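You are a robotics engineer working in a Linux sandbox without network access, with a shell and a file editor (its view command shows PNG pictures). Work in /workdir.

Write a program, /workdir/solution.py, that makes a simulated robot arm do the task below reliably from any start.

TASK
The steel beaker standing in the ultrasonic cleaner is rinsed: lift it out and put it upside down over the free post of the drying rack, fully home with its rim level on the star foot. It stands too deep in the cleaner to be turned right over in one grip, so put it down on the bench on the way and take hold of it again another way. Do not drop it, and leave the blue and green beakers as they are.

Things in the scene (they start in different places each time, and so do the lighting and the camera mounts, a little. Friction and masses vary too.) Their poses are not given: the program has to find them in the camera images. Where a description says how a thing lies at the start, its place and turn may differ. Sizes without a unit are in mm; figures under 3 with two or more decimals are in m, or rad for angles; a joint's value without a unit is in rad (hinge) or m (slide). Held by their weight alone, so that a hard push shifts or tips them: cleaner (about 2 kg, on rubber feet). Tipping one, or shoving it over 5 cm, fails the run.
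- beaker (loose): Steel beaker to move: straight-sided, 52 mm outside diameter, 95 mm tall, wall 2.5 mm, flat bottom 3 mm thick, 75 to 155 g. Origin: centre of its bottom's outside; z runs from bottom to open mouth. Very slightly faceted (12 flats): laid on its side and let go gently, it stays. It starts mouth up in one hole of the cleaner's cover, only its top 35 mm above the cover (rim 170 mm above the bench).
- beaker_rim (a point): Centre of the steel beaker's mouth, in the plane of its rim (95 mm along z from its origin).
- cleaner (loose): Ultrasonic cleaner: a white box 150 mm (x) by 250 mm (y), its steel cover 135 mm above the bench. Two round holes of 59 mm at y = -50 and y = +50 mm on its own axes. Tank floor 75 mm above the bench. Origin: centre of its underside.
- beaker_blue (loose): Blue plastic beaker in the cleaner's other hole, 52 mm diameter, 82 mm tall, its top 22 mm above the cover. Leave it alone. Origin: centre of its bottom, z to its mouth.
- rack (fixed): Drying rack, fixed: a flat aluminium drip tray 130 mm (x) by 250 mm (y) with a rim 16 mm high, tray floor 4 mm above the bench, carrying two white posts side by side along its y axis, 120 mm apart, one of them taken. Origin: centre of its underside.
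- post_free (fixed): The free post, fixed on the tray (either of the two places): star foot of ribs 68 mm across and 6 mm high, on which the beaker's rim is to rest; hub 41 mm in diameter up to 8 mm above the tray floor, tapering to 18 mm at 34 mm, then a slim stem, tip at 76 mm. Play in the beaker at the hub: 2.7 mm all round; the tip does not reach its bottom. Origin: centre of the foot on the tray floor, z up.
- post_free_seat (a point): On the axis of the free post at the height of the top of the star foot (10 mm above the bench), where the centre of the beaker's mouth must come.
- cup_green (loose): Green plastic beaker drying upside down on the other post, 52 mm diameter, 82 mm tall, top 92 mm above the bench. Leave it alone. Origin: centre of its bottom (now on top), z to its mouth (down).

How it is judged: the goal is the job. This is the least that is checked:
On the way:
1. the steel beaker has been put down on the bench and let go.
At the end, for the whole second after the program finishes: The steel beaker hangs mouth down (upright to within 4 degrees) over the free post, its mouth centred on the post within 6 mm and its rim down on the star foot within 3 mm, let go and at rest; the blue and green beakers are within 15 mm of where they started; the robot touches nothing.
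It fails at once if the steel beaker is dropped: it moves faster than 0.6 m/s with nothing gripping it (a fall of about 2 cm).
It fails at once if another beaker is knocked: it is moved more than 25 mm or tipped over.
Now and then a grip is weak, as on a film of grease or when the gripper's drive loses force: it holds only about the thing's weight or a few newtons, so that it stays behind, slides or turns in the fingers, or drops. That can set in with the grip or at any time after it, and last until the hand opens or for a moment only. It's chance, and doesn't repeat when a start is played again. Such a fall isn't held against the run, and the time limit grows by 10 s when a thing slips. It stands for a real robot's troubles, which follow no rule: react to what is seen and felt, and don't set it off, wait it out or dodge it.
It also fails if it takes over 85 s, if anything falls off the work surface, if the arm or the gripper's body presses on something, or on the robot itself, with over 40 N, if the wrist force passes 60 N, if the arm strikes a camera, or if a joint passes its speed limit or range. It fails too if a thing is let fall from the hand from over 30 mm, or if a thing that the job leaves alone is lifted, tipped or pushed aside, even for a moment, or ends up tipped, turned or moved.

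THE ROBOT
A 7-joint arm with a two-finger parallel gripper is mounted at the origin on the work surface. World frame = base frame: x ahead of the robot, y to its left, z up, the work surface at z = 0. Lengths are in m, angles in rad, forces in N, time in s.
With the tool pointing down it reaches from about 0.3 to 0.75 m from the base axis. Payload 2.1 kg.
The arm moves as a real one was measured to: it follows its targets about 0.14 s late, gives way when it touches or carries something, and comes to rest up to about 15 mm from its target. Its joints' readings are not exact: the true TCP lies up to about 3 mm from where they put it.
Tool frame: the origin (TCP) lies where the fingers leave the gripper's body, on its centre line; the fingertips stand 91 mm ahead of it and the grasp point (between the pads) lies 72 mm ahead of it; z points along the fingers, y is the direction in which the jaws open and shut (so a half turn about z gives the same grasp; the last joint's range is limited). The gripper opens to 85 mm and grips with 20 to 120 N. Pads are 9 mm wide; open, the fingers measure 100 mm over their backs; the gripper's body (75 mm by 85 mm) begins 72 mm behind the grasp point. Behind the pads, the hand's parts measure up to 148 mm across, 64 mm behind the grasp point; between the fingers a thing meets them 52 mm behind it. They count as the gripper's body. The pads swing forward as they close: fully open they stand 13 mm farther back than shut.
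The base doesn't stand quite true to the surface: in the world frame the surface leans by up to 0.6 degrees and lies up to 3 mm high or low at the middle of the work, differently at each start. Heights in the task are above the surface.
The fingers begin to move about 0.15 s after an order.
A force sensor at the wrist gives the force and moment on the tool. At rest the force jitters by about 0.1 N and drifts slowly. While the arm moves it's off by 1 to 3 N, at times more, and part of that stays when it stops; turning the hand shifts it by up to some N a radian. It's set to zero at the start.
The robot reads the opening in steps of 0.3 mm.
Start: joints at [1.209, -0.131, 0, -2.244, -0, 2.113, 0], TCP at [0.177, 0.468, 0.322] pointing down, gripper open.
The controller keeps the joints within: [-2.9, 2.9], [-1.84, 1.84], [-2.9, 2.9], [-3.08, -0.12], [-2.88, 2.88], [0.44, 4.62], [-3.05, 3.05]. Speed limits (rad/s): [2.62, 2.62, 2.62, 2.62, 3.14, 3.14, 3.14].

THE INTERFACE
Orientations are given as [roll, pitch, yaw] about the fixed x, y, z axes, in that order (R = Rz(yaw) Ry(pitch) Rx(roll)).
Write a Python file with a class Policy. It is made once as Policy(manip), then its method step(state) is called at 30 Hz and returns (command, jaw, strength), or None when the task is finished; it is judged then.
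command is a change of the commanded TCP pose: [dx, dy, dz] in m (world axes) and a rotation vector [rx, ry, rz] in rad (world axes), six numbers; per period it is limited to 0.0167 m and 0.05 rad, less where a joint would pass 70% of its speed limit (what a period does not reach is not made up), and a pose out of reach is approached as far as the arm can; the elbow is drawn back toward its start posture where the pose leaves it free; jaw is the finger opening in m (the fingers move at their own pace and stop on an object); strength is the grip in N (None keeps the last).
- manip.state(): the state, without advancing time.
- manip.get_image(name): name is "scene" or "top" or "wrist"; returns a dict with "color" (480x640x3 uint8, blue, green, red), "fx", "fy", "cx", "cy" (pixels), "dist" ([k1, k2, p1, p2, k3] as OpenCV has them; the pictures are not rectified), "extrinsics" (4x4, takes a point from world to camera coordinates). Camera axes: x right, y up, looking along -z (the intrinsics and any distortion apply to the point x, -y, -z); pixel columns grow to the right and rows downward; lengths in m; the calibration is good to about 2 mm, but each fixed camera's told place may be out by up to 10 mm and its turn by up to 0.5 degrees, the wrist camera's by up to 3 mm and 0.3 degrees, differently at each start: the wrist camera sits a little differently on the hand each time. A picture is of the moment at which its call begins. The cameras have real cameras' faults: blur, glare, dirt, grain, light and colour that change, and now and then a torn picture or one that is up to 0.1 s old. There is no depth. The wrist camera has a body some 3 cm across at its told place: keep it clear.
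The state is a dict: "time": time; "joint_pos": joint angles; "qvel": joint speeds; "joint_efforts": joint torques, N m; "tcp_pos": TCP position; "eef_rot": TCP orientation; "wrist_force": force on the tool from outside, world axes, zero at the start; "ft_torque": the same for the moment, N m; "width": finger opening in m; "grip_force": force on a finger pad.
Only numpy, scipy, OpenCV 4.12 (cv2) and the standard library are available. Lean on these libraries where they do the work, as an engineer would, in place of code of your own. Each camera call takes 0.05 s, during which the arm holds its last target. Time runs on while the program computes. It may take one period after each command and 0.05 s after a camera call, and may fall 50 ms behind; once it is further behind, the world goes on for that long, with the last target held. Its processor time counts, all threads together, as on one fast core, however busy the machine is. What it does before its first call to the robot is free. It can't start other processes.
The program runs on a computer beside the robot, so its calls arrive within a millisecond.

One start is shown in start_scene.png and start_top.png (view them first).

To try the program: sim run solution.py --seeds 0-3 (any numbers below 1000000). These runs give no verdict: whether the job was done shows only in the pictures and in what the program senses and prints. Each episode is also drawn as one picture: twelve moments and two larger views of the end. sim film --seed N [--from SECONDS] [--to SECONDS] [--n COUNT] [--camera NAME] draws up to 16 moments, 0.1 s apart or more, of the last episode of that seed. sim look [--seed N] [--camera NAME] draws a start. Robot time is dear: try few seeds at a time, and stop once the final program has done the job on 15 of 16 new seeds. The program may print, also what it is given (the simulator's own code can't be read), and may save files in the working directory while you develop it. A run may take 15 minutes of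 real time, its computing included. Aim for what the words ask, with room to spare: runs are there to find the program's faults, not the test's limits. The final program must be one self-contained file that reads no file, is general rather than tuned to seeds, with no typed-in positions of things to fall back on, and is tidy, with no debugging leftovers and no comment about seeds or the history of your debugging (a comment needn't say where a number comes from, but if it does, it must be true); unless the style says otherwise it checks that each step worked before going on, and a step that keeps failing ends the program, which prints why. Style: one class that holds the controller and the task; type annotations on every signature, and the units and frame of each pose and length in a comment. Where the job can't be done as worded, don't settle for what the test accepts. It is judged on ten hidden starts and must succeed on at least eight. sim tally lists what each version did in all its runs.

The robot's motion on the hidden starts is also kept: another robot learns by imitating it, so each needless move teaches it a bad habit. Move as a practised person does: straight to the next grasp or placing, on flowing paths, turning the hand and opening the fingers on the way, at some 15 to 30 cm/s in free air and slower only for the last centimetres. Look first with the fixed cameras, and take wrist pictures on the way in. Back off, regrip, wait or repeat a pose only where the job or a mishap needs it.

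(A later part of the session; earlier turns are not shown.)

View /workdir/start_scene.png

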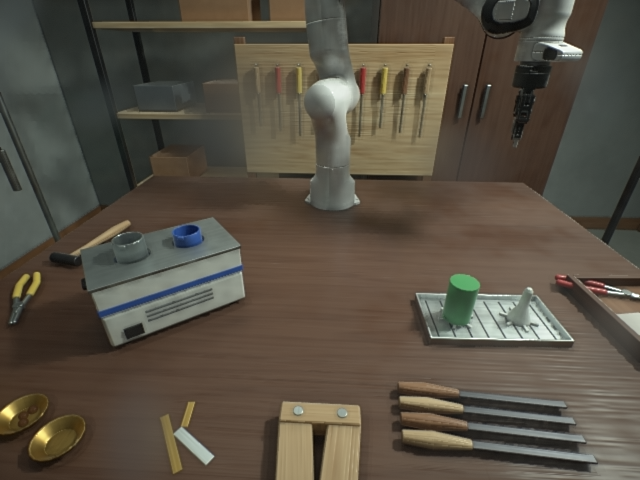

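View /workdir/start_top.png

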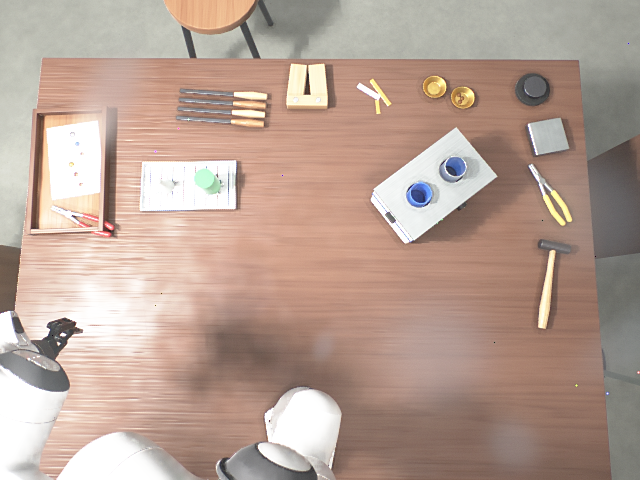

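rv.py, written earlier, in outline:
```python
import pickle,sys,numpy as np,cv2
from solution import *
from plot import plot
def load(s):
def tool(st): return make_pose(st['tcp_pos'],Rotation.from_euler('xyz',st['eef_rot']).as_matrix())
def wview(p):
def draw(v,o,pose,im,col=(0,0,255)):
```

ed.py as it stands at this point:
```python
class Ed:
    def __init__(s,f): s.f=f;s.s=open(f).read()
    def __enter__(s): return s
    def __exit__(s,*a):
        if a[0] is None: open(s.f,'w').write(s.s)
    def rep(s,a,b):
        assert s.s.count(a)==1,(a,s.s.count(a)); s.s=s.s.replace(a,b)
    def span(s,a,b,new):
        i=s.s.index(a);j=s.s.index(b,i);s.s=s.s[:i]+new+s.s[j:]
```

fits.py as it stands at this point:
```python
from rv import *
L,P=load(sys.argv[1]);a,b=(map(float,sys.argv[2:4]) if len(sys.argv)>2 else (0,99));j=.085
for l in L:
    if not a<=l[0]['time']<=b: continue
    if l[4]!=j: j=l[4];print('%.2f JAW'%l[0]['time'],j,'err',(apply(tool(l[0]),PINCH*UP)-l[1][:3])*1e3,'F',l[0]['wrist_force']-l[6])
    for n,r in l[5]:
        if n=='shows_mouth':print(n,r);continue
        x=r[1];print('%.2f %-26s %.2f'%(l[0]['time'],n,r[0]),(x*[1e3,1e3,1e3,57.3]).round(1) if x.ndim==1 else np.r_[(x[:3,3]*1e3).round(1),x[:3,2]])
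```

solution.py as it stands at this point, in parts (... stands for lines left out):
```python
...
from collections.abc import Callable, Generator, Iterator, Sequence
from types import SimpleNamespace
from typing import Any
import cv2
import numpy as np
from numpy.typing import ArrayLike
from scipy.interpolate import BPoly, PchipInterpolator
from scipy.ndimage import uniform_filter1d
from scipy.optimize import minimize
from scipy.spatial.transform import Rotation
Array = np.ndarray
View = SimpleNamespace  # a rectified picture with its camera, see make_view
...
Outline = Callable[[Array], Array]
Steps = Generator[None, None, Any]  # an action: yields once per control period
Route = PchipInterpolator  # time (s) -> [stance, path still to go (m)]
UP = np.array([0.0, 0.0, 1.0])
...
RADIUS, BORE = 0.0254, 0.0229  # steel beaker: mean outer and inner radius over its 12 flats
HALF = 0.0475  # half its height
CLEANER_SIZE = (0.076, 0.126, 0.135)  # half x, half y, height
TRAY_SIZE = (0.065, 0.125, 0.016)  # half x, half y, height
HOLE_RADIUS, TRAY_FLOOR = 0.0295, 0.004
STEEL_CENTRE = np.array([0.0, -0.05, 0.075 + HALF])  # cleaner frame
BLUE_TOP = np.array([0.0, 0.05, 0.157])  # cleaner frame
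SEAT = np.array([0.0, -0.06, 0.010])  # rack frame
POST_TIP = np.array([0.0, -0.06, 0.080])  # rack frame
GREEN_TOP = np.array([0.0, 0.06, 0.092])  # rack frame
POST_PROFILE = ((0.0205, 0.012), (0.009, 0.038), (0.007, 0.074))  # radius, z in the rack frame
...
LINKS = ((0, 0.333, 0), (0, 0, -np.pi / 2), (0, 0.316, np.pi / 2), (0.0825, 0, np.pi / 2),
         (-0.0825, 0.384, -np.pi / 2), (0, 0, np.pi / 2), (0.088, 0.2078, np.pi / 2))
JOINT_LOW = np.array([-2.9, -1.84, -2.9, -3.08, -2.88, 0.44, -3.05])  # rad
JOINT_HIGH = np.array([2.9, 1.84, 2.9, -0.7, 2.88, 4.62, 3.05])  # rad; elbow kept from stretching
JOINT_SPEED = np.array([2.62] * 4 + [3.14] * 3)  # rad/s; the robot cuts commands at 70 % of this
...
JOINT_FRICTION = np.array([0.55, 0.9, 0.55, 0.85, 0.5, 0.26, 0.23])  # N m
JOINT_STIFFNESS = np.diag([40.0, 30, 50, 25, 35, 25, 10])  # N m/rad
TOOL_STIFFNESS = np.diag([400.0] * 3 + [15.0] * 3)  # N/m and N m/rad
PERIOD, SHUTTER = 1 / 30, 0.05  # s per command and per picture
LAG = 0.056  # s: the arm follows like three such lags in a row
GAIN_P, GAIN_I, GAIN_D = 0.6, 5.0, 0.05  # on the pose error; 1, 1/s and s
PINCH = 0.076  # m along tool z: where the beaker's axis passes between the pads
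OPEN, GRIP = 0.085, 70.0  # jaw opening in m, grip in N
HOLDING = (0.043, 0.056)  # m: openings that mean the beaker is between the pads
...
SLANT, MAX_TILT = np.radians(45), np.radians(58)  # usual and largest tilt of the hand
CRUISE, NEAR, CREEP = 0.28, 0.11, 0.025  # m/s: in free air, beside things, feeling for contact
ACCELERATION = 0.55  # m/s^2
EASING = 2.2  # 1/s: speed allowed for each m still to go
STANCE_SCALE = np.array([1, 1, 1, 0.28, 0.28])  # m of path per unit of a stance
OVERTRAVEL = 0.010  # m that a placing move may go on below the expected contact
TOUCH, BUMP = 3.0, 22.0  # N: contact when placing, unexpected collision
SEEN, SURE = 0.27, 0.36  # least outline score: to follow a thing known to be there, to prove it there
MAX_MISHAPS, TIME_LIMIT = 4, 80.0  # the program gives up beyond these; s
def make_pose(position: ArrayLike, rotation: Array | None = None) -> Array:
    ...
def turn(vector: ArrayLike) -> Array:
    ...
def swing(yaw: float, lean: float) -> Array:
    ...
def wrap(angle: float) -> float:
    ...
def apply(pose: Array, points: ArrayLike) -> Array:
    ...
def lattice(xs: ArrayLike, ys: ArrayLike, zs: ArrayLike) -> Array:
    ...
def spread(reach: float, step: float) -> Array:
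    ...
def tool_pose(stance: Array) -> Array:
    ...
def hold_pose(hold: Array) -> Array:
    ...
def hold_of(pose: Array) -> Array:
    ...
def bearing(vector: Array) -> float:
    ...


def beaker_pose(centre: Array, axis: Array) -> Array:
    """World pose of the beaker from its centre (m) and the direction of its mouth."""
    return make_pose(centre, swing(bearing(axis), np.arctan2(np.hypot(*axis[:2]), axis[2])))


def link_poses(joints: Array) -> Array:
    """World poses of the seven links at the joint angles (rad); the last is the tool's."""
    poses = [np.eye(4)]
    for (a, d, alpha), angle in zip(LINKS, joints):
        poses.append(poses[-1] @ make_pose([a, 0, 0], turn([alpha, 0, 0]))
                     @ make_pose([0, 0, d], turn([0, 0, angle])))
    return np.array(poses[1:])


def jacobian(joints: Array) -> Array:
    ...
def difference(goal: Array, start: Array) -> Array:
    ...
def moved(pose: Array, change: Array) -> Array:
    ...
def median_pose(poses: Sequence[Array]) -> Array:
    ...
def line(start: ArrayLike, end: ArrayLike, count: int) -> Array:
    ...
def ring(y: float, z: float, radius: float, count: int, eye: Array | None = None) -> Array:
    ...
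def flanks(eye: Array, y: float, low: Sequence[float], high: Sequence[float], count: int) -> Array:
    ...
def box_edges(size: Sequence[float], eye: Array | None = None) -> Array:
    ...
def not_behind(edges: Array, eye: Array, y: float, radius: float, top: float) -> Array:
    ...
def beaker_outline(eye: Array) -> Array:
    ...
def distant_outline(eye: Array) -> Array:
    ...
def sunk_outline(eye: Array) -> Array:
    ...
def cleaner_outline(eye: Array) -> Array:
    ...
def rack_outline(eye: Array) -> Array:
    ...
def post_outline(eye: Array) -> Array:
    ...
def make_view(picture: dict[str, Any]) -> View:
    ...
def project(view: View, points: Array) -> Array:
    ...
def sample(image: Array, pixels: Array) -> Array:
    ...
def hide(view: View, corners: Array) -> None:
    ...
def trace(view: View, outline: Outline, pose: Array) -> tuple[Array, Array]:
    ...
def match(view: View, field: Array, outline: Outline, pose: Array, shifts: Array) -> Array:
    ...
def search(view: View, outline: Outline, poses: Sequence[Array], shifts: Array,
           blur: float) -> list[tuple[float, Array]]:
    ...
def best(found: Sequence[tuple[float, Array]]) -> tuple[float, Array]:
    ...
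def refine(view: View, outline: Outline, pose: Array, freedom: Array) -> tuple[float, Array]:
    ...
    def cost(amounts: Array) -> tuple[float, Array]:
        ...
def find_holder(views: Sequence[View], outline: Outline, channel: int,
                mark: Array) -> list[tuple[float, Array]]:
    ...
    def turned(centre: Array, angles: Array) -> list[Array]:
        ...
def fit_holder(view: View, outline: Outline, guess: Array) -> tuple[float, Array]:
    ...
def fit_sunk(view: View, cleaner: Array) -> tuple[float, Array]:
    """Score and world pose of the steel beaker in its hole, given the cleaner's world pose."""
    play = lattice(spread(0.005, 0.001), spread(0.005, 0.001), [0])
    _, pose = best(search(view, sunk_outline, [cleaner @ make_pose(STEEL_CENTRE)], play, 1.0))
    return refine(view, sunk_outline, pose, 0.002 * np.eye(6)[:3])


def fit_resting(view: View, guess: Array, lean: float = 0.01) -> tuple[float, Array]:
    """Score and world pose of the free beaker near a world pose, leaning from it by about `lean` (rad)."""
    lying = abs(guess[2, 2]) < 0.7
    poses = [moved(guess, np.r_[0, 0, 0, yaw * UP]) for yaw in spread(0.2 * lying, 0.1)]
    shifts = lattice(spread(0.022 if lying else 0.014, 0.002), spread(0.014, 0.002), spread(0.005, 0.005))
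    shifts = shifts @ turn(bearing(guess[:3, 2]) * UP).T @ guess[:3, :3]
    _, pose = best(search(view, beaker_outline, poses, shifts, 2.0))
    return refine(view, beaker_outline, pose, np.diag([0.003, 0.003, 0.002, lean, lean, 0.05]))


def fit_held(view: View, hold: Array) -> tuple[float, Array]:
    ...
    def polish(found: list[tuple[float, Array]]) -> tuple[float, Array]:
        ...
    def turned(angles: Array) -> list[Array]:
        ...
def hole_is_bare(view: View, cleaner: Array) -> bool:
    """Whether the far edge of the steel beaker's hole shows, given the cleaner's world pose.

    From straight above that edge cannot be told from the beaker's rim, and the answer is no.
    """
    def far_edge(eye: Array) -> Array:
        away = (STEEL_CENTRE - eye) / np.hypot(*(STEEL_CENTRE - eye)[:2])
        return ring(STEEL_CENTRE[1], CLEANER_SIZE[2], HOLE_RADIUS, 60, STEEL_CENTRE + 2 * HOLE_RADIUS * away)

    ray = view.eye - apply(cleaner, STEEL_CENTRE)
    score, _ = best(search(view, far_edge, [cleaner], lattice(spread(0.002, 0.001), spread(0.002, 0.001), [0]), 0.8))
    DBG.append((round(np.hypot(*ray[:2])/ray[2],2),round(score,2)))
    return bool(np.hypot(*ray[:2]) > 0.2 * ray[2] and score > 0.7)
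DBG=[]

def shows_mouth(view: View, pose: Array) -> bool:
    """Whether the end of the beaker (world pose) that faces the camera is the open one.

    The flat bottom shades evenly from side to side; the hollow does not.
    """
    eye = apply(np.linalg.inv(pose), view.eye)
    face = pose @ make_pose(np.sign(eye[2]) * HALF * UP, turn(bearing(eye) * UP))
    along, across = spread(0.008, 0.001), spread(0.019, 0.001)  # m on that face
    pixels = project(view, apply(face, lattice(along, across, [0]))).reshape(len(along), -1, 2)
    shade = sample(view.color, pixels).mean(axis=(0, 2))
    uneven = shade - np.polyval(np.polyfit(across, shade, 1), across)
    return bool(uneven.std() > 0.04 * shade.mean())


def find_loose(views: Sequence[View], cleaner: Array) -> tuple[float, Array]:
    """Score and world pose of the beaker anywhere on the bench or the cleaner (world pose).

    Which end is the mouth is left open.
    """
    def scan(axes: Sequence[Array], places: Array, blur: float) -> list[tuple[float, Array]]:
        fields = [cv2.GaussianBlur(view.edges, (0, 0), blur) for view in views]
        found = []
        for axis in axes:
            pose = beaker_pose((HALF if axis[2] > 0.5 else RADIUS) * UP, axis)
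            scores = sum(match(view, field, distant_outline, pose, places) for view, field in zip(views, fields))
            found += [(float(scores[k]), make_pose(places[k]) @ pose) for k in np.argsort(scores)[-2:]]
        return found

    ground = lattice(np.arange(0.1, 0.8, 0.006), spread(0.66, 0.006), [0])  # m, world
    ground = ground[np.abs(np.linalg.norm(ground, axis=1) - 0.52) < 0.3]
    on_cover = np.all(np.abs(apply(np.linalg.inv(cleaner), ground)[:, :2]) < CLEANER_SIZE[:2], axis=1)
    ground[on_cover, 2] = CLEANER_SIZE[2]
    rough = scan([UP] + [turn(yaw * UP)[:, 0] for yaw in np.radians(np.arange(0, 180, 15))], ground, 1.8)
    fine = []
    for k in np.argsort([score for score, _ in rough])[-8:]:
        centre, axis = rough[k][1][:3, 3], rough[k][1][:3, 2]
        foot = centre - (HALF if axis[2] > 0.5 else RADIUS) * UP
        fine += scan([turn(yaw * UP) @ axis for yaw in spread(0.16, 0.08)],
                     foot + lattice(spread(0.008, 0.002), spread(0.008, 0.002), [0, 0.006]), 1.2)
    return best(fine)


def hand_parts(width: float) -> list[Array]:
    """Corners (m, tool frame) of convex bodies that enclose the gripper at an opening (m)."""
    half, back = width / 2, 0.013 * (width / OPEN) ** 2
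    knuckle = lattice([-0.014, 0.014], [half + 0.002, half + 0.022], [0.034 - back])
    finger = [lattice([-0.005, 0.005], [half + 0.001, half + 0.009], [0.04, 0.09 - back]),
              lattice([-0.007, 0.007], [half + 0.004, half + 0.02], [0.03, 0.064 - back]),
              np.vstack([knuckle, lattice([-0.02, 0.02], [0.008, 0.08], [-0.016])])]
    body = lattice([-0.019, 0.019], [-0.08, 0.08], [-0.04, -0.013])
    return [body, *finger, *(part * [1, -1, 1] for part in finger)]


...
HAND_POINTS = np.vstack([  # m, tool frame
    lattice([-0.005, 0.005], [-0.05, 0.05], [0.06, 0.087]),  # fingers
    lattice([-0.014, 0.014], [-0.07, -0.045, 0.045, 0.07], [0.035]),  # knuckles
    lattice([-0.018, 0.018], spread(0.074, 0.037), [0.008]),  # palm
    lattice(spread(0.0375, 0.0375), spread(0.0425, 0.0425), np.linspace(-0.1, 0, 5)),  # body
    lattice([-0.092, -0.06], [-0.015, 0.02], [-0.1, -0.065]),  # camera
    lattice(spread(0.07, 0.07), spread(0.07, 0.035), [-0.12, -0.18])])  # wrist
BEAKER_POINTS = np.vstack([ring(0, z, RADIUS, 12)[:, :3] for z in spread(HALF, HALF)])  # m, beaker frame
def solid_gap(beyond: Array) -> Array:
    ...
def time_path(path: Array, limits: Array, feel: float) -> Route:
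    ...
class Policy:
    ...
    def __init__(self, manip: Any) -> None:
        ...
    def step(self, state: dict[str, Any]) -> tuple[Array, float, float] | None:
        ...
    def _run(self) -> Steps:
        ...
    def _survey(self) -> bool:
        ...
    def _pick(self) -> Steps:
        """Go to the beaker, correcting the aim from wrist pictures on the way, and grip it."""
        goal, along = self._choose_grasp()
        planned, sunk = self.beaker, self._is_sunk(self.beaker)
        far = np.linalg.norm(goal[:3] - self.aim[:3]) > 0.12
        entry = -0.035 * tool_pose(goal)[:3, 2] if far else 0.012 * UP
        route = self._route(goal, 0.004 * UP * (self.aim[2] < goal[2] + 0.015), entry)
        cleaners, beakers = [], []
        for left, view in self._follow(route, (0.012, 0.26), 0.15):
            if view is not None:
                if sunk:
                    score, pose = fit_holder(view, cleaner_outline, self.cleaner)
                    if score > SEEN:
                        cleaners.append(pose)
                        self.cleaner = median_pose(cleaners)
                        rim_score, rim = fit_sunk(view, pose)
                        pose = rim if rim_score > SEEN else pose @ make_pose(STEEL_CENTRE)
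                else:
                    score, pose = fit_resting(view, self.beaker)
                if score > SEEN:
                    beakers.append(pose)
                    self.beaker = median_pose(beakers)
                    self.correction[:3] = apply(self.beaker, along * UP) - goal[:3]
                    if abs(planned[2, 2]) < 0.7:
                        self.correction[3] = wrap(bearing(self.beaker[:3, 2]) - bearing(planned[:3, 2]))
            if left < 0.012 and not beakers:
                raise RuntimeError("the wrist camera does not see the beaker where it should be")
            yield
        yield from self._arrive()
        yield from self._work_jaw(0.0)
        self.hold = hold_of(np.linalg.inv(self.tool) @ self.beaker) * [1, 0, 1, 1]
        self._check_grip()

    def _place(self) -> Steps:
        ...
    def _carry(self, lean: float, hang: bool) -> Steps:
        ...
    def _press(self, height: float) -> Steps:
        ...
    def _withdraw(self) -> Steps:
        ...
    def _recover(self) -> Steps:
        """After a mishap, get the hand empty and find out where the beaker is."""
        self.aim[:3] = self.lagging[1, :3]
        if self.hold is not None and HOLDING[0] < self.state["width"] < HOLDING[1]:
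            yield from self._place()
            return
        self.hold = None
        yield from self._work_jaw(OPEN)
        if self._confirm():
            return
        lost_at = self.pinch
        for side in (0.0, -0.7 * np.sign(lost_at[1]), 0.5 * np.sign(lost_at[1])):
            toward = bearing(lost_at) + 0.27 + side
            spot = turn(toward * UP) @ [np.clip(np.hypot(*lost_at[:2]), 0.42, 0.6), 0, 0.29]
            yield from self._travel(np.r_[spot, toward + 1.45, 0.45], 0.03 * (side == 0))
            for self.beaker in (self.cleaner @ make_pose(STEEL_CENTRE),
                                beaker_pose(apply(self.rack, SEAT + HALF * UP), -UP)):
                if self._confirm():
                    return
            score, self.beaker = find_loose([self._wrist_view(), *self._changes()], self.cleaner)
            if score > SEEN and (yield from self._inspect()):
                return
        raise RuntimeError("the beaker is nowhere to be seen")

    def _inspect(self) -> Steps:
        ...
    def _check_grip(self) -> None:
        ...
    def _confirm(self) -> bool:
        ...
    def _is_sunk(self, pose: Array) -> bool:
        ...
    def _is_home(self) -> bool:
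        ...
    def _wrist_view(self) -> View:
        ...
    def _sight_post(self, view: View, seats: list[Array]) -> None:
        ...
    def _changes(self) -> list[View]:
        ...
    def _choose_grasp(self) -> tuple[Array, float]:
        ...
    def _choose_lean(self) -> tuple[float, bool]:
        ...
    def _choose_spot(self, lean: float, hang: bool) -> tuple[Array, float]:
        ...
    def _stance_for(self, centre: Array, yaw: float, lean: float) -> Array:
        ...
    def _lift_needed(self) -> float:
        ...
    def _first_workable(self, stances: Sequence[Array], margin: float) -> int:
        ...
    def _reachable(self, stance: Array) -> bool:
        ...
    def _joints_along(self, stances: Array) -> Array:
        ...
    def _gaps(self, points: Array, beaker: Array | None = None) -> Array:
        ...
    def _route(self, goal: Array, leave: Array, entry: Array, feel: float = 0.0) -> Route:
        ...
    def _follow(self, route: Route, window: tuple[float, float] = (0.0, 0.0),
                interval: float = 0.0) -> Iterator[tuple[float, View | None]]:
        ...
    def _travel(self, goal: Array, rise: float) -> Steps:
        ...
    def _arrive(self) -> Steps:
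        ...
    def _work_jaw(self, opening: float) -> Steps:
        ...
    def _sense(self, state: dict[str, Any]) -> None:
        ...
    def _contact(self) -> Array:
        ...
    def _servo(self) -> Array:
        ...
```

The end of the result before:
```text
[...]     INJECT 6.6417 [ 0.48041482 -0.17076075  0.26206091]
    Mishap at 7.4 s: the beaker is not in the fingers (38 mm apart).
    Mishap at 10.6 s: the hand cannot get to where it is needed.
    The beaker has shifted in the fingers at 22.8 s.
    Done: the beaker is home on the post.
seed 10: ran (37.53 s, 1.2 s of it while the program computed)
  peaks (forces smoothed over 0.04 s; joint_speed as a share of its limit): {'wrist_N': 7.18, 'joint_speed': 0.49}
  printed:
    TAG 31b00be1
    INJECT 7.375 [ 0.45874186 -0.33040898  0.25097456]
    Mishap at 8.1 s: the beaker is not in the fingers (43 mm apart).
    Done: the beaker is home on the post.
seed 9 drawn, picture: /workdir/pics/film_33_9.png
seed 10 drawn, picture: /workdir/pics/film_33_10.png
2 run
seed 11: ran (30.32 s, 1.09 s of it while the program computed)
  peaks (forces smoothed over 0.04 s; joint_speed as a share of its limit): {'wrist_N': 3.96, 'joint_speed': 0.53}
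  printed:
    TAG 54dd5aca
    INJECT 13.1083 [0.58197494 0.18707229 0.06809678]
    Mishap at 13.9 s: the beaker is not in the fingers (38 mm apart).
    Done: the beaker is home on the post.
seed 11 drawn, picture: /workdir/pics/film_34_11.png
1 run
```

```bash
cd /workdir; python3 fits.py 9 6.5 28; echo; python3 fits.py 10 7.5 25; echo; python3 fits.py 11 13 25; cat > t11.py <<'E'
from rv import *
I=[]
for s in map(int,sys.argv[1:]):
    L,P=load(s)
    for l in L:
        for n,r in l[5]:
            if n=='find_loose':
                ps=[p for p in P if p[1]['time']<l[0]['time']];k=max(i for i,p in enumerate(ps) if p[0]=='scene')
                for p in ps[k-2:k+1]:
                    v=make_view(p[2]);im=v.color.astype(np.uint8);draw(v,distant_outline,r[1],im);cv2.putText(im,'%d %.1f %.2f'%(s,p[1]['time'],r[0]),(5,25),0,.9,(0,255,255),2);I.append(im)
            if n=='shows_mouth':
                p=[p for p in P if p[1]['time']<l[0]['time']][-1];v=make_view(p[2]);im=v.color.astype(np.uint8);draw(v,distant_outline,[x for m,x in l[5] if m=='fit_resting'][-1][1],im);cv2.putText(im,'%d %.1f %s'%(s,p[1]['time'],r),(5,25),0,.9,(0,255,255),2);I.append(im)
sheet(I,'b.png')
E
python3 t11.py 9 10 11
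```

View /workdir/b.png

```text
6.51 JAW 0.0 err [ 14.542 -12.11    9.309] F [1.74  0.807 0.257]
6.72 fit_held                   0.49 [ 21.   -0.7  99.5 -42.9]
7.04 fit_held                   0.13 [ 13.1  -0.6  96.7 -45.4]
7.39 fit_held                   0.03 [ 18.6  -1.6  96.9 -42.9]
7.42 JAW 0.085 err [ 1.927 -1.485  4.816] F [-1.152  0.058 -0.082]
8.03 fit_holder_cleaner_outline 0.37 [ 540.3 -274.2   -1.     0.     0.     1. ]
8.03 fit_sunk                   0.02 [ 534.9 -223.2  121.5    0.     0.     1. ]
8.03 fit_holder_cleaner_outline 0.37 [ 539.9 -274.2   -0.8    0.     0.     1. ]
8.03 fit_sunk                   0.02 [ 534.6 -222.1  121.6    0.     0.     1. ]
11.70 fit_holder_cleaner_outline 0.64 [ 540.5 -270.4    1.7    0.     0.     1. ]
11.70 fit_sunk                   0.45 [ 530.6 -201.5  117.4    0.     0.     1. ]
11.70 fit_holder_cleaner_outline 0.64 [ 540.5 -270.5    1.6    0.     0.     1. ]
11.70 fit_sunk                   0.42 [ 530.  -202.7  115.5    0.     0.     1. ]
11.70 fit_resting                0.00 [461.  195.7  52.5  -0.   -0.   -1. ]
11.70 fit_resting                0.00 [461.  195.7  52.5  -0.   -0.   -1. ]
11.70 find_loose                 0.32 [772.  -10.   25.4   0.    1.    0. ]
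11.83 fit_resting                0.14 [763.6   -29.9    25.3    -0.006   1.     -0.002]
11.83 fit_resting                0.13 [763.3   -30.1    25.2    -0.017   1.     -0.005]
14.71 fit_holder_cleaner_outline 0.37 [ 541.4 -272.9   -1.3    0.     0.     1. ]
14.71 fit_sunk                   0.00 [ 545.7 -217.8  121.2    0.     0.     1. ]
14.71 fit_holder_cleaner_outline 0.33 [ 540.6 -270.3    1.4    0.     0.     1. ]
14.71 fit_sunk                   0.00 [ 545.1 -215.2  123.9    0.     0.     1. ]
14.71 fit_resting                0.17 [432.7   176.8    52.7    -0.015   0.018  -1.   ]
14.71 fit_resting                0.17 [432.7   176.7    57.6    -0.013   0.024  -1.   ]
14.71 find_loose                 0.77 [576.     28.     25.4     0.181   0.984   0.   ]
17.19 fit_resting                0.38 [576.2    23.     25.      0.265   0.964  -0.012]
shows_mouth False
20.31 fit_resting                0.50 [577.6    25.6    24.6     0.268   0.963  -0.012]
20.59 fit_resting                0.42 [577.5    25.5    24.2     0.263   0.965  -0.012]
20.88 fit_resting                0.32 [564.8    28.8    29.4     0.285   0.959  -0.012]
21.16 fit_resting                0.32 [565.1    28.     19.7     0.278   0.96   -0.012]
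21.44 fit_resting                0.48 [577.4    25.     23.3     0.265   0.964  -0.   ]
21.94 JAW 0.0 err [-2.84   0.572  2.109] F [-0.188  0.43  -0.048]
22.52 fit_held                   0.35 [ -20.3   -2.9  100.5 -119.5]
22.88 fit_held                   0.36 [ -20.3   -2.9  100.4 -119.4]
23.01 fit_held                   0.37 [ -20.4   -3.   100.4 -119.3]
23.36 fit_held                   0.35 [ -20.4   -3.   100.4 -119.3]
23.71 fit_held                   0.40 [ -20.3   -2.6  100.3 -119.3]
24.06 fit_held                   0.43 [ -20.1   -2.8  101.1 -119.1]
24.38 fit_held                   0.39 [ -20.    -2.1  101.2 -119.3]
24.69 fit_held                   0.40 [ -20.    -2.3  100.4 -120.2]
25.01 fit_held                   0.44 [ -20.1   -2.8  100.8 -119.5]
25.36 fit_held                   0.53 [ -19.8   -2.5   97.9 -119.4]
25.71 fit_held                   0.54 [ -19.9   -2.8   99.1 -119.6]
26.06 fit_held                   0.46 [ -20.    -2.1   96.4 -118.3]
26.41 fit_held                   0.44 [ -20.    -2.3   95.7 -119.4]
26.76 fit_held                   0.44 [ -20.    -2.2   95.9 -118.9]
27.56 JAW 0.085 err [-1.355 -2.385  1.   ] F [ 0.069 -0.106  3.274]
27.94 fit_resting                0.56 [580.9    60.5    24.     -0.399  -0.917  -0.   ]

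7.51 JAW 0.0 err [ -3.044 -25.378   9.855] F [-0.082  0.553  0.527]
7.69 fit_held                   0.12 [ 15.3   2.1 103.5 -43.7]
8.04 fit_held                   0.06 [ 22.5   0.5 105.1 -44.6]
8.14 JAW 0.085 err [-1.513 -5.452  5.935] F [-0.102  1.5   -0.605]
8.71 fit_holder_cleaner_outline 0.15 [ 474.7 -434.4   -0.7    0.     0.     1. ]
8.71 fit_sunk                   0.00 [ 439.7 -477.   121.8    0.     0.     1. ]
8.71 fit_holder_cleaner_outline 0.14 [ 474.7 -434.4   -0.7    0.     0.     1. ]
8.71 fit_sunk                   0.00 [ 439.7 -477.   121.8    0.     0.     1. ]
12.33 fit_holder_cleaner_outline 0.46 [ 475.7 -434.6   -3.     0.     0.     1. ]
12.33 fit_sunk                   0.00 [ 441.3 -477.7  119.5    0.     0.     1. ]
12.33 fit_holder_cleaner_outline 0.46 [ 475.8 -434.4   -2.9    0.     0.     1. ]
12.33 fit_sunk                   0.00 [ 441.1 -477.4  119.6    0.     0.     1. ]
12.33 fit_resting                0.00 [615.5 232.   52.5  -0.   -0.   -1. ]
12.33 fit_resting                0.00 [615.5 232.   52.5  -0.   -0.   -1. ]
12.33 find_loose                 0.68 [570.    -82.     25.4     0.08    0.997   0.   ]
14.62 fit_resting                0.60 [569.6   -84.     27.7    -0.047   0.999  -0.005]
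shows_mouth False
17.53 fit_resting                0.54 [566.    -85.8    24.3    -0.051   0.999  -0.004]
17.82 fit_resting                0.53 [565.2   -85.5    24.3    -0.053   0.999  -0.005]
18.10 fit_resting                0.49 [564.6   -84.5    24.2    -0.051   0.999  -0.004]
18.38 fit_resting                0.55 [564.2   -84.     24.8    -0.051   0.999  -0.003]
18.67 fit_resting                0.55 [563.9   -83.7    24.4    -0.051   0.999  -0.004]
19.13 JAW 0.0 err [-1.222  3.446  1.391] F [-0.182  0.473 -0.161]
19.72 fit_held                   0.49 [ -14.9    2.2   95.  -134.5]
20.07 fit_held                   0.51 [ -14.9    2.1   94.9 -134.8]
20.42 fit_held                   0.54 [ -15.3    2.5   94.5 -134.8]
20.77 fit_held                   0.56 [ -15.1    2.7   95.  -134.7]
21.08 fit_held                   0.54 [ -14.9    2.7   95.4 -134.7]
21.40 fit_held                   0.59 [ -14.8    2.5   95.5 -134.8]
21.72 fit_held                   0.59 [ -14.8    2.5   95.6 -134.8]
22.07 fit_held                   0.61 [ -14.7    2.4   95.6 -134.8]
22.42 fit_held                   0.61 [ -14.7    2.4   95.8 -134.8]
22.77 fit_held                   0.60 [ -14.7    2.4   95.7 -134.8]
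23.12 fit_held                   0.61 [ -14.7    2.3   95.7 -134.8]
23.47 fit_held                   0.60 [ -14.7    2.3   95.7 -134.8]
23.82 fit_held                   0.60 [ -14.7    2.4   95.7 -134.7]
24.17 fit_held                   0.61 [ -14.7    2.4   95.8 -134.7]
24.52 fit_held                   0.59 [ -14.6    2.5   95.7 -134.7]
24.87 fit_held                   0.58 [ -14.7    2.5   95.7 -134.7]

13.01 JAW 0.0 err [ 16.528   0.35  -24.86 ] F [ 0.188  0.228 -0.179]
13.19 fit_held                   0.35 [ -16.4   -0.7   94.8 -135. ]
13.54 fit_held                   0.12 [ -17.4   -3.1   88.2 -134.3]
13.86 fit_held                   0.01 [ -18.2    1.9   95.9 -135. ]
13.86 fit_holder_post_outline    0.38 [417.4 219.7   4.6   0.    0.    1. ]
13.89 JAW 0.085 err [ 0.615  0.077 -2.788] F [ 0.624 -0.53  -0.283]
14.49 fit_resting                0.26 [567.3   176.1    13.7    -0.253  -0.968   0.004]
14.49 fit_resting                0.26 [569.2   173.1    24.     -0.308  -0.951  -0.002]
18.04 fit_holder_cleaner_outline 0.28 [ 375.8 -237.3   -2.7    0.     0.     1. ]
18.04 fit_sunk                   0.00 [ 396.6 -186.2  119.8    0.     0.     1. ]
18.04 fit_holder_cleaner_outline 0.29 [ 375.4 -238.7   -3.2    0.     0.     1. ]
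18.04 fit_sunk                   0.00 [ 396.2 -187.5  119.3    0.     0.     1. ]
18.04 fit_resting                0.09 [415.7   210.     47.     -0.009   0.012  -1.   ]
18.04 fit_resting                0.09 [415.9   210.1    46.9    -0.009   0.012  -1.   ]
18.04 find_loose                 0.61 [548.    182.     31.4     0.259   0.966   0.   ]
20.73 fit_resting                0.55 [552.5   177.4    22.1     0.217   0.976   0.004]
shows_mouth True
21.77 fit_resting                0.52 [552.5   177.8    21.9    -0.219  -0.976   0.005]
22.06 fit_resting                0.47 [552.5   178.     19.7    -0.227  -0.974   0.006]
22.34 fit_resting                0.55 [552.4   177.7    19.9    -0.221  -0.975   0.005]
22.62 fit_resting                0.52 [552.2   177.1    19.2    -0.223  -0.975   0.003]
22.91 fit_resting                0.59 [552.2   177.     19.1    -0.224  -0.974   0.004]
23.31 JAW 0.0 err [3.284 0.897 2.093] F [ 0.082 -0.168  0.253]
23.89 fit_held                   0.51 [ -14.5   -0.1   94.  -134.5]
24.24 fit_held                   0.50 [ -14.4   -0.2   94.2 -134.6]
24.59 fit_held                   0.46 [ -14.4   -0.2   94.5 -134.3]
24.94 fit_held                   0.56 [ -14.6    0.1   94.2 -134.1]
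```

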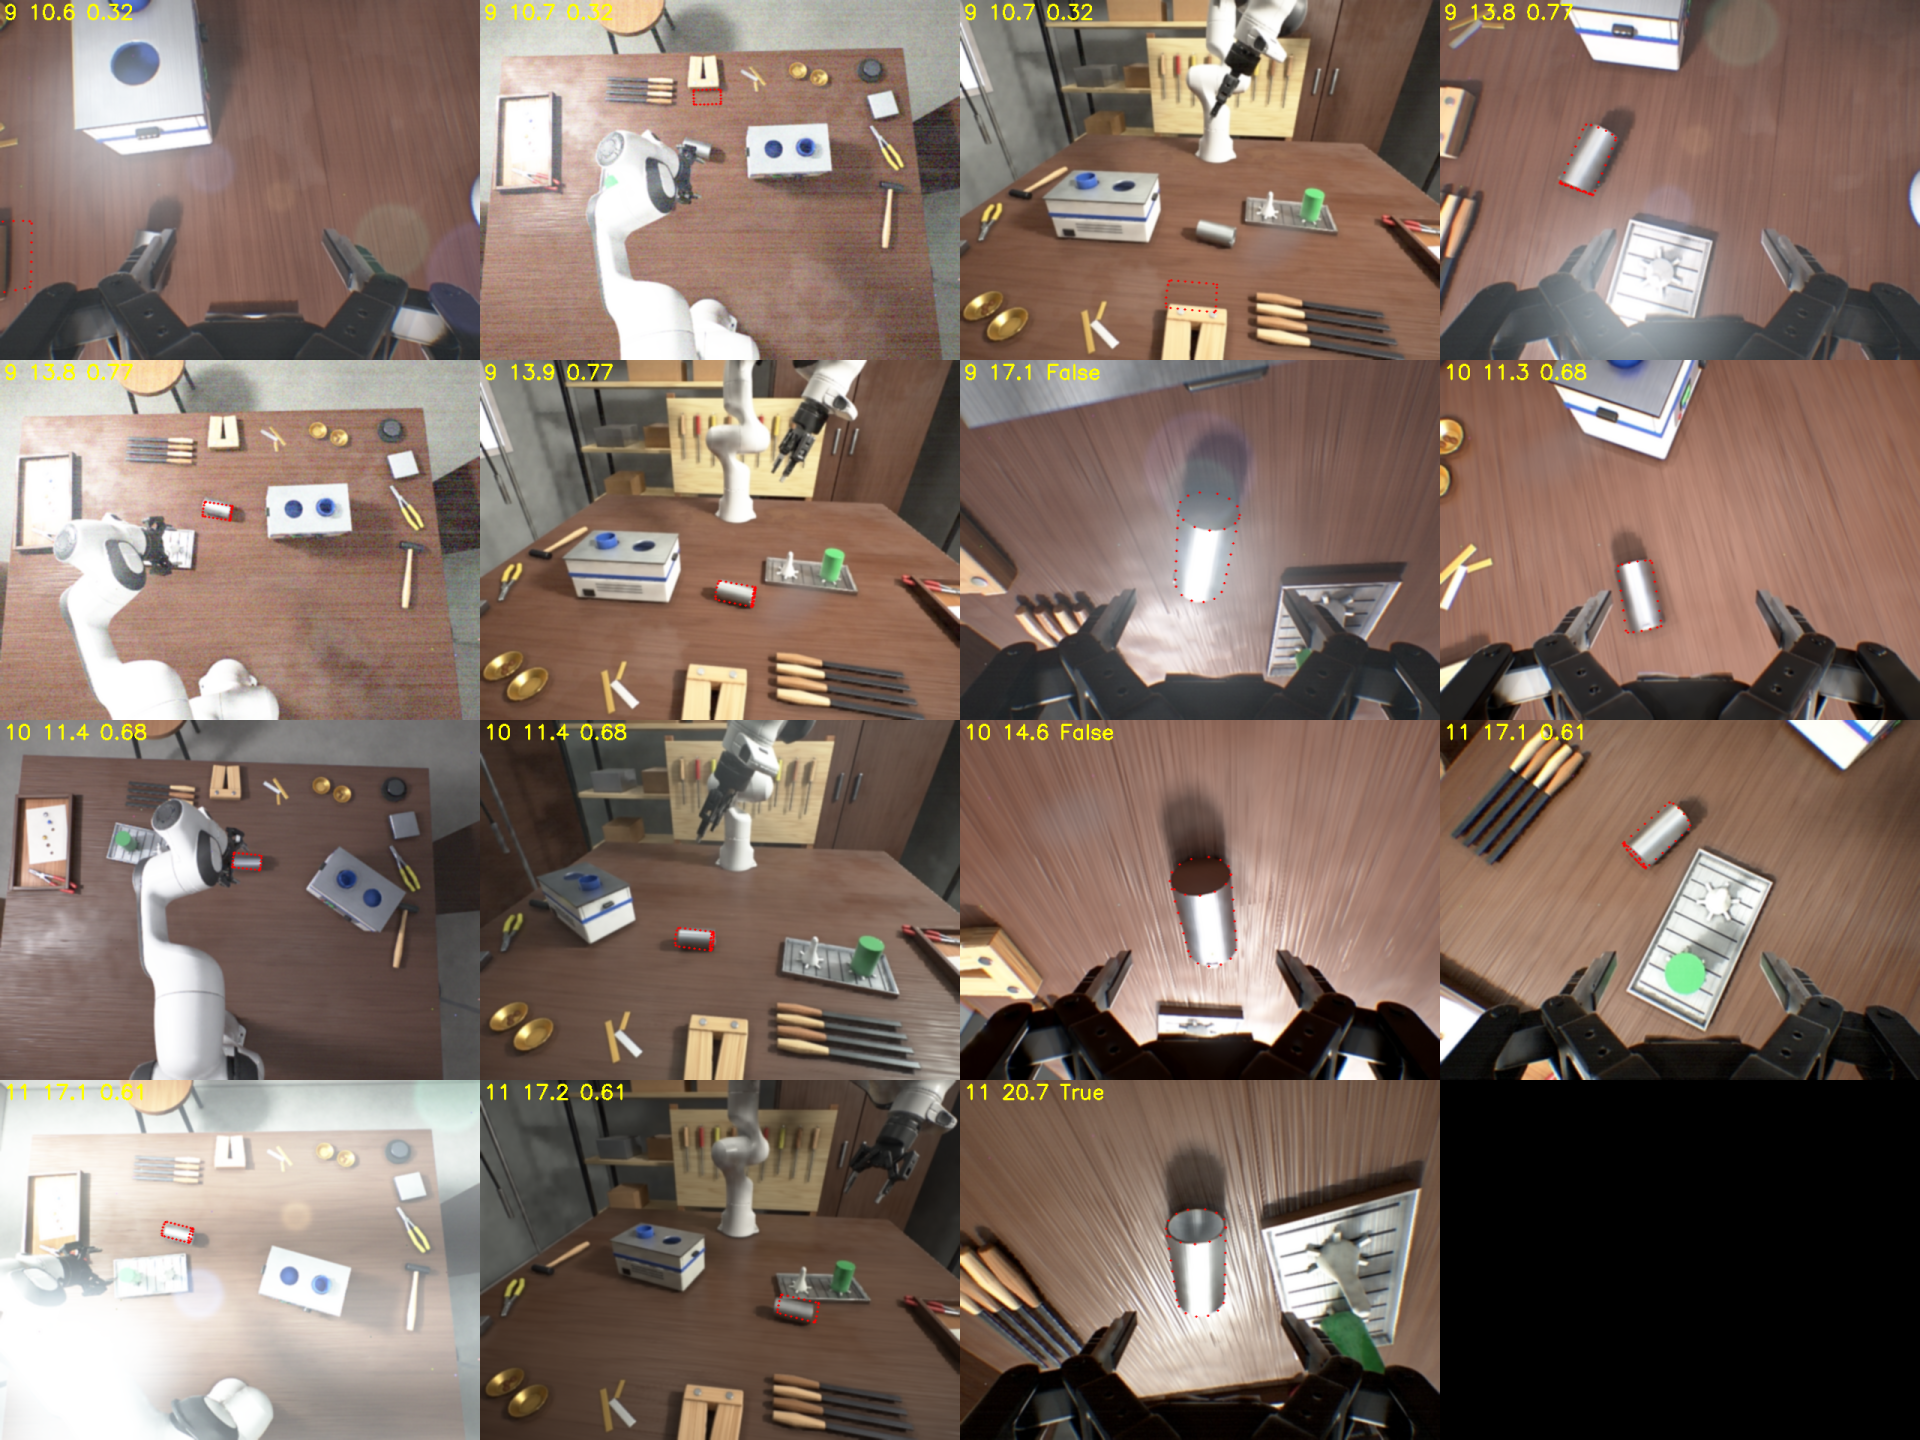

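```bash
cd /workdir; python3 rv.py 9 20 28 2; python3 - <<'E'
from ed import Ed
with Ed('p1.py') as e:
    e.span("    DBG.append","def shows_mouth","    return bool(np.hypot(*ray[:2]) > 0.25 * ray[2] and score > 0.5)\n\n\n")
    e.rep("    return refine(view, sunk_outline, pose, 0.002 * np.eye(6)[:3])\n","""    score, fitted = refine(view, sunk_outline, pose, 0.002 * np.eye(6)[:3])
    return (score, fitted) if np.linalg.norm(fitted - pose) < 0.006 else (0.0, pose)
""")
    e.span("    def scan(axes","    ground = lattice",'''    def scan(axes: Sequence[Array], places: Array, blur: float) -> list[tuple[float, Array]]:
        fields = [cv2.GaussianBlur(view.edges, (0, 0), blur) for view in views]
        found = []
        for axis in axes:
            pose = beaker_pose(rest_height(axis) * UP, axis)
            scores = sum(match(view, field, distant_outline, pose, places) for view, field in zip(views, fields))
            for _ in range(3):
                k = scores.argmax()
                found.append((float(scores[k]), make_pose(places[k]) @ pose))
                scores[np.linalg.norm(places - places[k], axis=1) < 0.04] = -1
        return found

''')
    e.span("    fine = []\n","def hand_parts",'''    fine, slack = [], np.diag([0.002, 0.002, 0.002, 0, 0, 0.04])[[0, 1, 2, 5]]
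    for k in np.argsort([score for score, _ in rough])[-12:]:
        centre, axis = rough[k][1][:3, 3], rough[k][1][:3, 2]
        nearby = lattice(spread(0.008, 0.002), spread(0.008, 0.002), [0, 0.006]) + centre - rest_height(axis) * UP
        _, pose = best(scan([turn(yaw * UP) @ axis for yaw in spread(0.16, 0.08)], nearby, 1.2))
        scores = [max(refine(view, beaker_outline, pose, slack)[0], 0) for view in views]
        fine.append((float(np.linalg.norm(scores)), pose))
        DBG.append((np.round(scores,2),pose[:3,3].round(3)))
    return best(fine)
DBG=[]

''')
    e.span("def link_poses","def link_poses",'''def is_lying(axis: Array) -> bool:
    """Whether a beaker with this unit axis (world) is on its side rather than on an end."""
    return bool(abs(axis[2]) < 0.7)


def rest_height(axis: Array) -> float:
    """Height (m) of the centre of a beaker with this unit axis (world) above what it rests on."""
    return RADIUS if is_lying(axis) else HALF


''')
    e.rep("lying = abs(guess[2, 2]) < 0.7","lying = is_lying(guess[:3, 2])")
E
cat p1.py p2.py > solution.py; cat > t12.py <<'E'
from rv import *
import solution as S,time
for s in map(int,sys.argv[1:]):
    L,P=load(s)
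    class M:
        def state(m):return m.st
        def get_image(m,n):return m.q.pop(0)[2]
    m=M();m.st=P[0][1];pol=Policy(m);m.q=P[:2];pol._survey()
    for k in [i for i,p in enumerate(P) if p[0]=='scene'][1:]:
        m.q=P[k-2:k+1];m.st=m.q[0][1];pol.cleaner,pol.rack=m.q[0][3]['cleaner'],m.q[0][3]['rack'];t=time.process_time()
        r=find_loose([pol._wrist_view(),*pol._changes()],pol.cleaner);print(s,round(r[0],2),r[1][:3,3],r[1][:3,2],round(time.process_time()-t,2))
        if hasattr(S,'DBG'):
            for d in S.DBG[::-1]:print('    ',*d)
            S.DBG.clear()
E
OMP_NUM_THREADS=1 python3 t12.py 9 10 11
cat > t13.py <<'E'
from rv import *
import solution as S
R=[];f=S.refine
def spy(*a):r=f(*a);R.append(r);return r
S.refine=spy;n=0
for s in map(int,sys.argv[1:]):
    L,P=load(s)
    for p in P:
        h=p[3]['hold']
        if h is None:continue
        v=wview(p);R.clear();sc,o=fit_held(v,h);n+=1;H=[hold_of(np.linalg.inv(v.tool)@r[1]) for r in R];d=[np.linalg.norm((x-h)*[1,0,1,HALF])*1e3 for x in H]
        if d[0]>7 or (d[1]>7 and R[1][0]>R[0][0]-.02) or R[0][0]<.3:print(s,'%.2f'%p[1]['time'],np.array([R[0][0],R[1][0]]),np.round(d,1),H[0]*[1e3,1e3,1e3,57.3],H[1]*[1e3,1e3,1e3,57.3])
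print(n)
E
OMP_NUM_THREADS=1 python3 t13.py 0 1 3 6 12 7 8 9 10 11
```

View /workdir/b.png

```text
9 0.44 [0.574 0.028 0.025] [0.259 0.966 0.   ] 1.07
     [0.08 0.06 0.  ] [ 0.772 -0.01   0.025]
     [0.05 0.22 0.05] [ 0.502 -0.284  0.16 ]
     [0.3  0.11 0.06] [ 0.476 -0.178  0.166]
     [0.28 0.   0.34] [0.574 0.028 0.025]
     [0.2  0.06 0.01] [ 0.506 -0.156  0.182]
     [0.06 0.05 0.07] [ 0.61  -0.184  0.16 ]
     [0.05 0.23 0.  ] [ 0.5   -0.28   0.166]
     [0.29 0.03 0.02] [ 0.484 -0.172  0.16 ]
     [0.19 0.08 0.08] [ 0.528 -0.332  0.16 ]
     [0.02 0.03 0.11] [ 0.566 -0.196  0.16 ]
     [0.09 0.14 0.07] [ 0.574 -0.178  0.16 ]
     [0.1  0.11 0.05] [ 0.526 -0.232  0.16 ]
9 0.69 [0.576 0.028 0.025] [0.181 0.984 0.   ] 1.09
     [0.46 0.37 0.36] [0.576 0.028 0.025]
     [0.45 0.37 0.35] [0.576 0.028 0.025]
     [0.39 0.36 0.34] [0.58  0.03  0.031]
     [0.49 0.03 0.01] [0.43  0.066 0.025]
     [0.49 0.03 0.01] [0.428 0.066 0.025]
     [0.14 0.24 0.12] [0.584 0.026 0.025]
     [0.24 0.02 0.03] [0.462 0.134 0.048]
     [0.04 0.03 0.18] [0.522 0.06  0.025]
     [0.22 0.1  0.1 ] [ 0.568 -0.186  0.16 ]
     [0.15 0.24 0.28] [0.582 0.028 0.025]
     [0.15 0.14 0.09] [ 0.586 -0.182  0.166]
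     [0.06 0.   0.19] [ 0.512 -0.004  0.025]
10 0.61 [ 0.57  -0.082  0.025] [-0.102  0.995  0.   ] 1.08
     [0.27 0.27 0.41] [ 0.57  -0.082  0.025]
     [0.38 0.16 0.46] [ 0.57  -0.082  0.025]
     [0.28 0.27 0.39] [ 0.57  -0.082  0.025]
     [0.21 0.3  0.14] [ 0.566 -0.082  0.025]
     [0.02 0.27 0.06] [ 0.562 -0.158  0.048]
     [0.2  0.11 0.26] [ 0.564 -0.084  0.025]
     [0.14 0.09 0.  ] [ 0.476 -0.332  0.16 ]
     [0.   0.29 0.01] [0.514 0.228 0.025]
     [0.09 0.17 0.17] [ 0.566 -0.082  0.025]
     [0.15 0.1  0.09] [ 0.556 -0.388  0.16 ]
     [0.15 0.01 0.  ] [ 0.556 -0.442  0.031]
     [0.14 0.08 0.03] [ 0.556 -0.382  0.166]
11 0.58 [0.552 0.18  0.025] [0.159 0.987 0.   ] 1.09
     [0.39 0.31 0.22] [0.548 0.182 0.031]
     [0.41 0.31 0.27] [0.552 0.18  0.025]
     [0.21 0.29 0.14] [0.55  0.18  0.025]
     [0.03 0.31 0.  ] [0.518 0.098 0.048]
     [0.35 0.26 0.24] [0.548 0.184 0.031]
     [0.24 0.06 0.12] [0.406 0.338 0.048]
     [0.   0.02 0.18] [0.484 0.158 0.025]
     [0.27 0.05 0.  ] [0.44  0.3   0.054]
     [0.15 0.13 0.  ] [0.628 0.442 0.025]
     [0.07 0.   0.19] [0.486 0.142 0.025]
     [0.33 0.03 0.  ] [0.426 0.188 0.031]
     [0.33 0.06 0.03] [0.442 0.348 0.025]
0 5.17 [0.339 0.353] [ 4.5 42.9] [ 20.583  -0.357 102.069 -42.396] [ 11.687  -0.226 132.315 -15.467]
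0 5.52 [0.375 0.488] [ 1.9 15.5] [ 20.064   0.003 100.259 -42.688] [ 16.596   0.15   87.815 -36.722]
0 6.22 [0.139 0.161] [ 1.5 55.2] [ 22.638   0.334  98.837 -42.284] [  16.415   -0.07    81.941 -104.921]
0 13.67 [0.459 0.44 ] [ 0.6 10.5] [ -18.205   -0.325   92.02  -135.861] [ -16.387    0.694  100.799 -130.767]
1 5.16 [0.389 0.275] [ 7.  38.8] [ 23.557   1.492 105.54  -43.802] [  8.575   0.861 125.074 -15.728]
3 6.12 [0.302 0.378] [ 7.4 34. ] [ 21.484  -0.131 103.26  -41.211] [  5.698   0.929 113.612 -15.063]
12 6.22 [0.48 0.49] [6.3 7. ] [ 18.588   1.681  96.42  -44.334] [ 18.209   1.675  95.767 -44.249]
12 7.20 [0.351 0.403] [ 2.5 33.5] [ 20.915   1.723  99.477 -43.498] [  5.69    2.023 120.002 -14.865]
7 7.12 [0.454 0.46 ] [ 0.6 34.9] [ 21.721   1.672  98.676 -44.836] [  5.56    1.085 118.314 -14.988]
7 8.83 [0.034 0.227] [ 5.2 91.9] [ 19.459  -0.266 103.604 -44.24 ] [-10.557   3.419  91.694  58.377]
7 13.00 [0.466 0.46 ] [8.1 9.3] [ -11.983    1.045   99.267 -136.106] [ -11.697    1.086  100.457 -135.333]
8 4.99 [0.4   0.401] [ 4.  38.8] [ 21.651   1.5   102.239 -43.18 ] [ 10.418   1.75  126.119 -15.649]
8 5.69 [0.256 0.38 ] [ 9.2 34.2] [ 30.349  -0.171 102.839 -42.296] [ 47.036   2.264 124.13  -41.846]
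9 6.99 [0.129 0.166] [ 9.1 97.6] [ 13.123  -0.598  96.744 -45.406] [-47.66   -0.582 119.573  36.233]
9 7.34 [0.026 0.107] [ 4.2 42.6] [ 18.597  -1.573  96.902 -42.916] [  5.937  -0.843 127.659  -9.112]
9 22.48 [0.275 0.349] [ 5.6 11.7] [ -21.088   -2.025   93.33  -126.054] [ -20.281   -2.927  100.541 -119.475]
9 22.82 [0.291 0.358] [ 5.7 11.6] [ -21.005   -1.814   93.764 -125.606] [ -20.33    -2.905  100.364 -119.395]
9 26.01 [0.455 0.457] [4.2 7.7] [ -20.013   -2.088   96.362 -118.256] [ -20.754   -1.946   94.625 -125.51 ]
10 7.64 [0.124 0.257] [ 6.6 54. ] [ 15.306   2.072 103.482 -43.652] [ -2.727   2.579 140.046 -10.464]
10 7.99 [0.056 0.149] [ 4.6 86.3] [ 22.531   0.509 105.122 -44.637] [-6.365  0.658 86.34  52.661]
11 5.03 [0.399 0.391] [ 3.2 37.5] [ 21.461  -0.315 102.714 -41.829] [ 11.886  -0.725 127.735 -15.921]
11 13.49 [0.123 0.197] [ 6.2 54.4] [ -17.372   -3.131   88.201 -134.289] [   2.41    -4.396  133.462 -174.431]
11 13.81 [0.005 0.228] [  2.2 264.7] [ -18.187    1.854   95.9   -135.036] [ 11.046   1.076 130.214 179.654]
252
```

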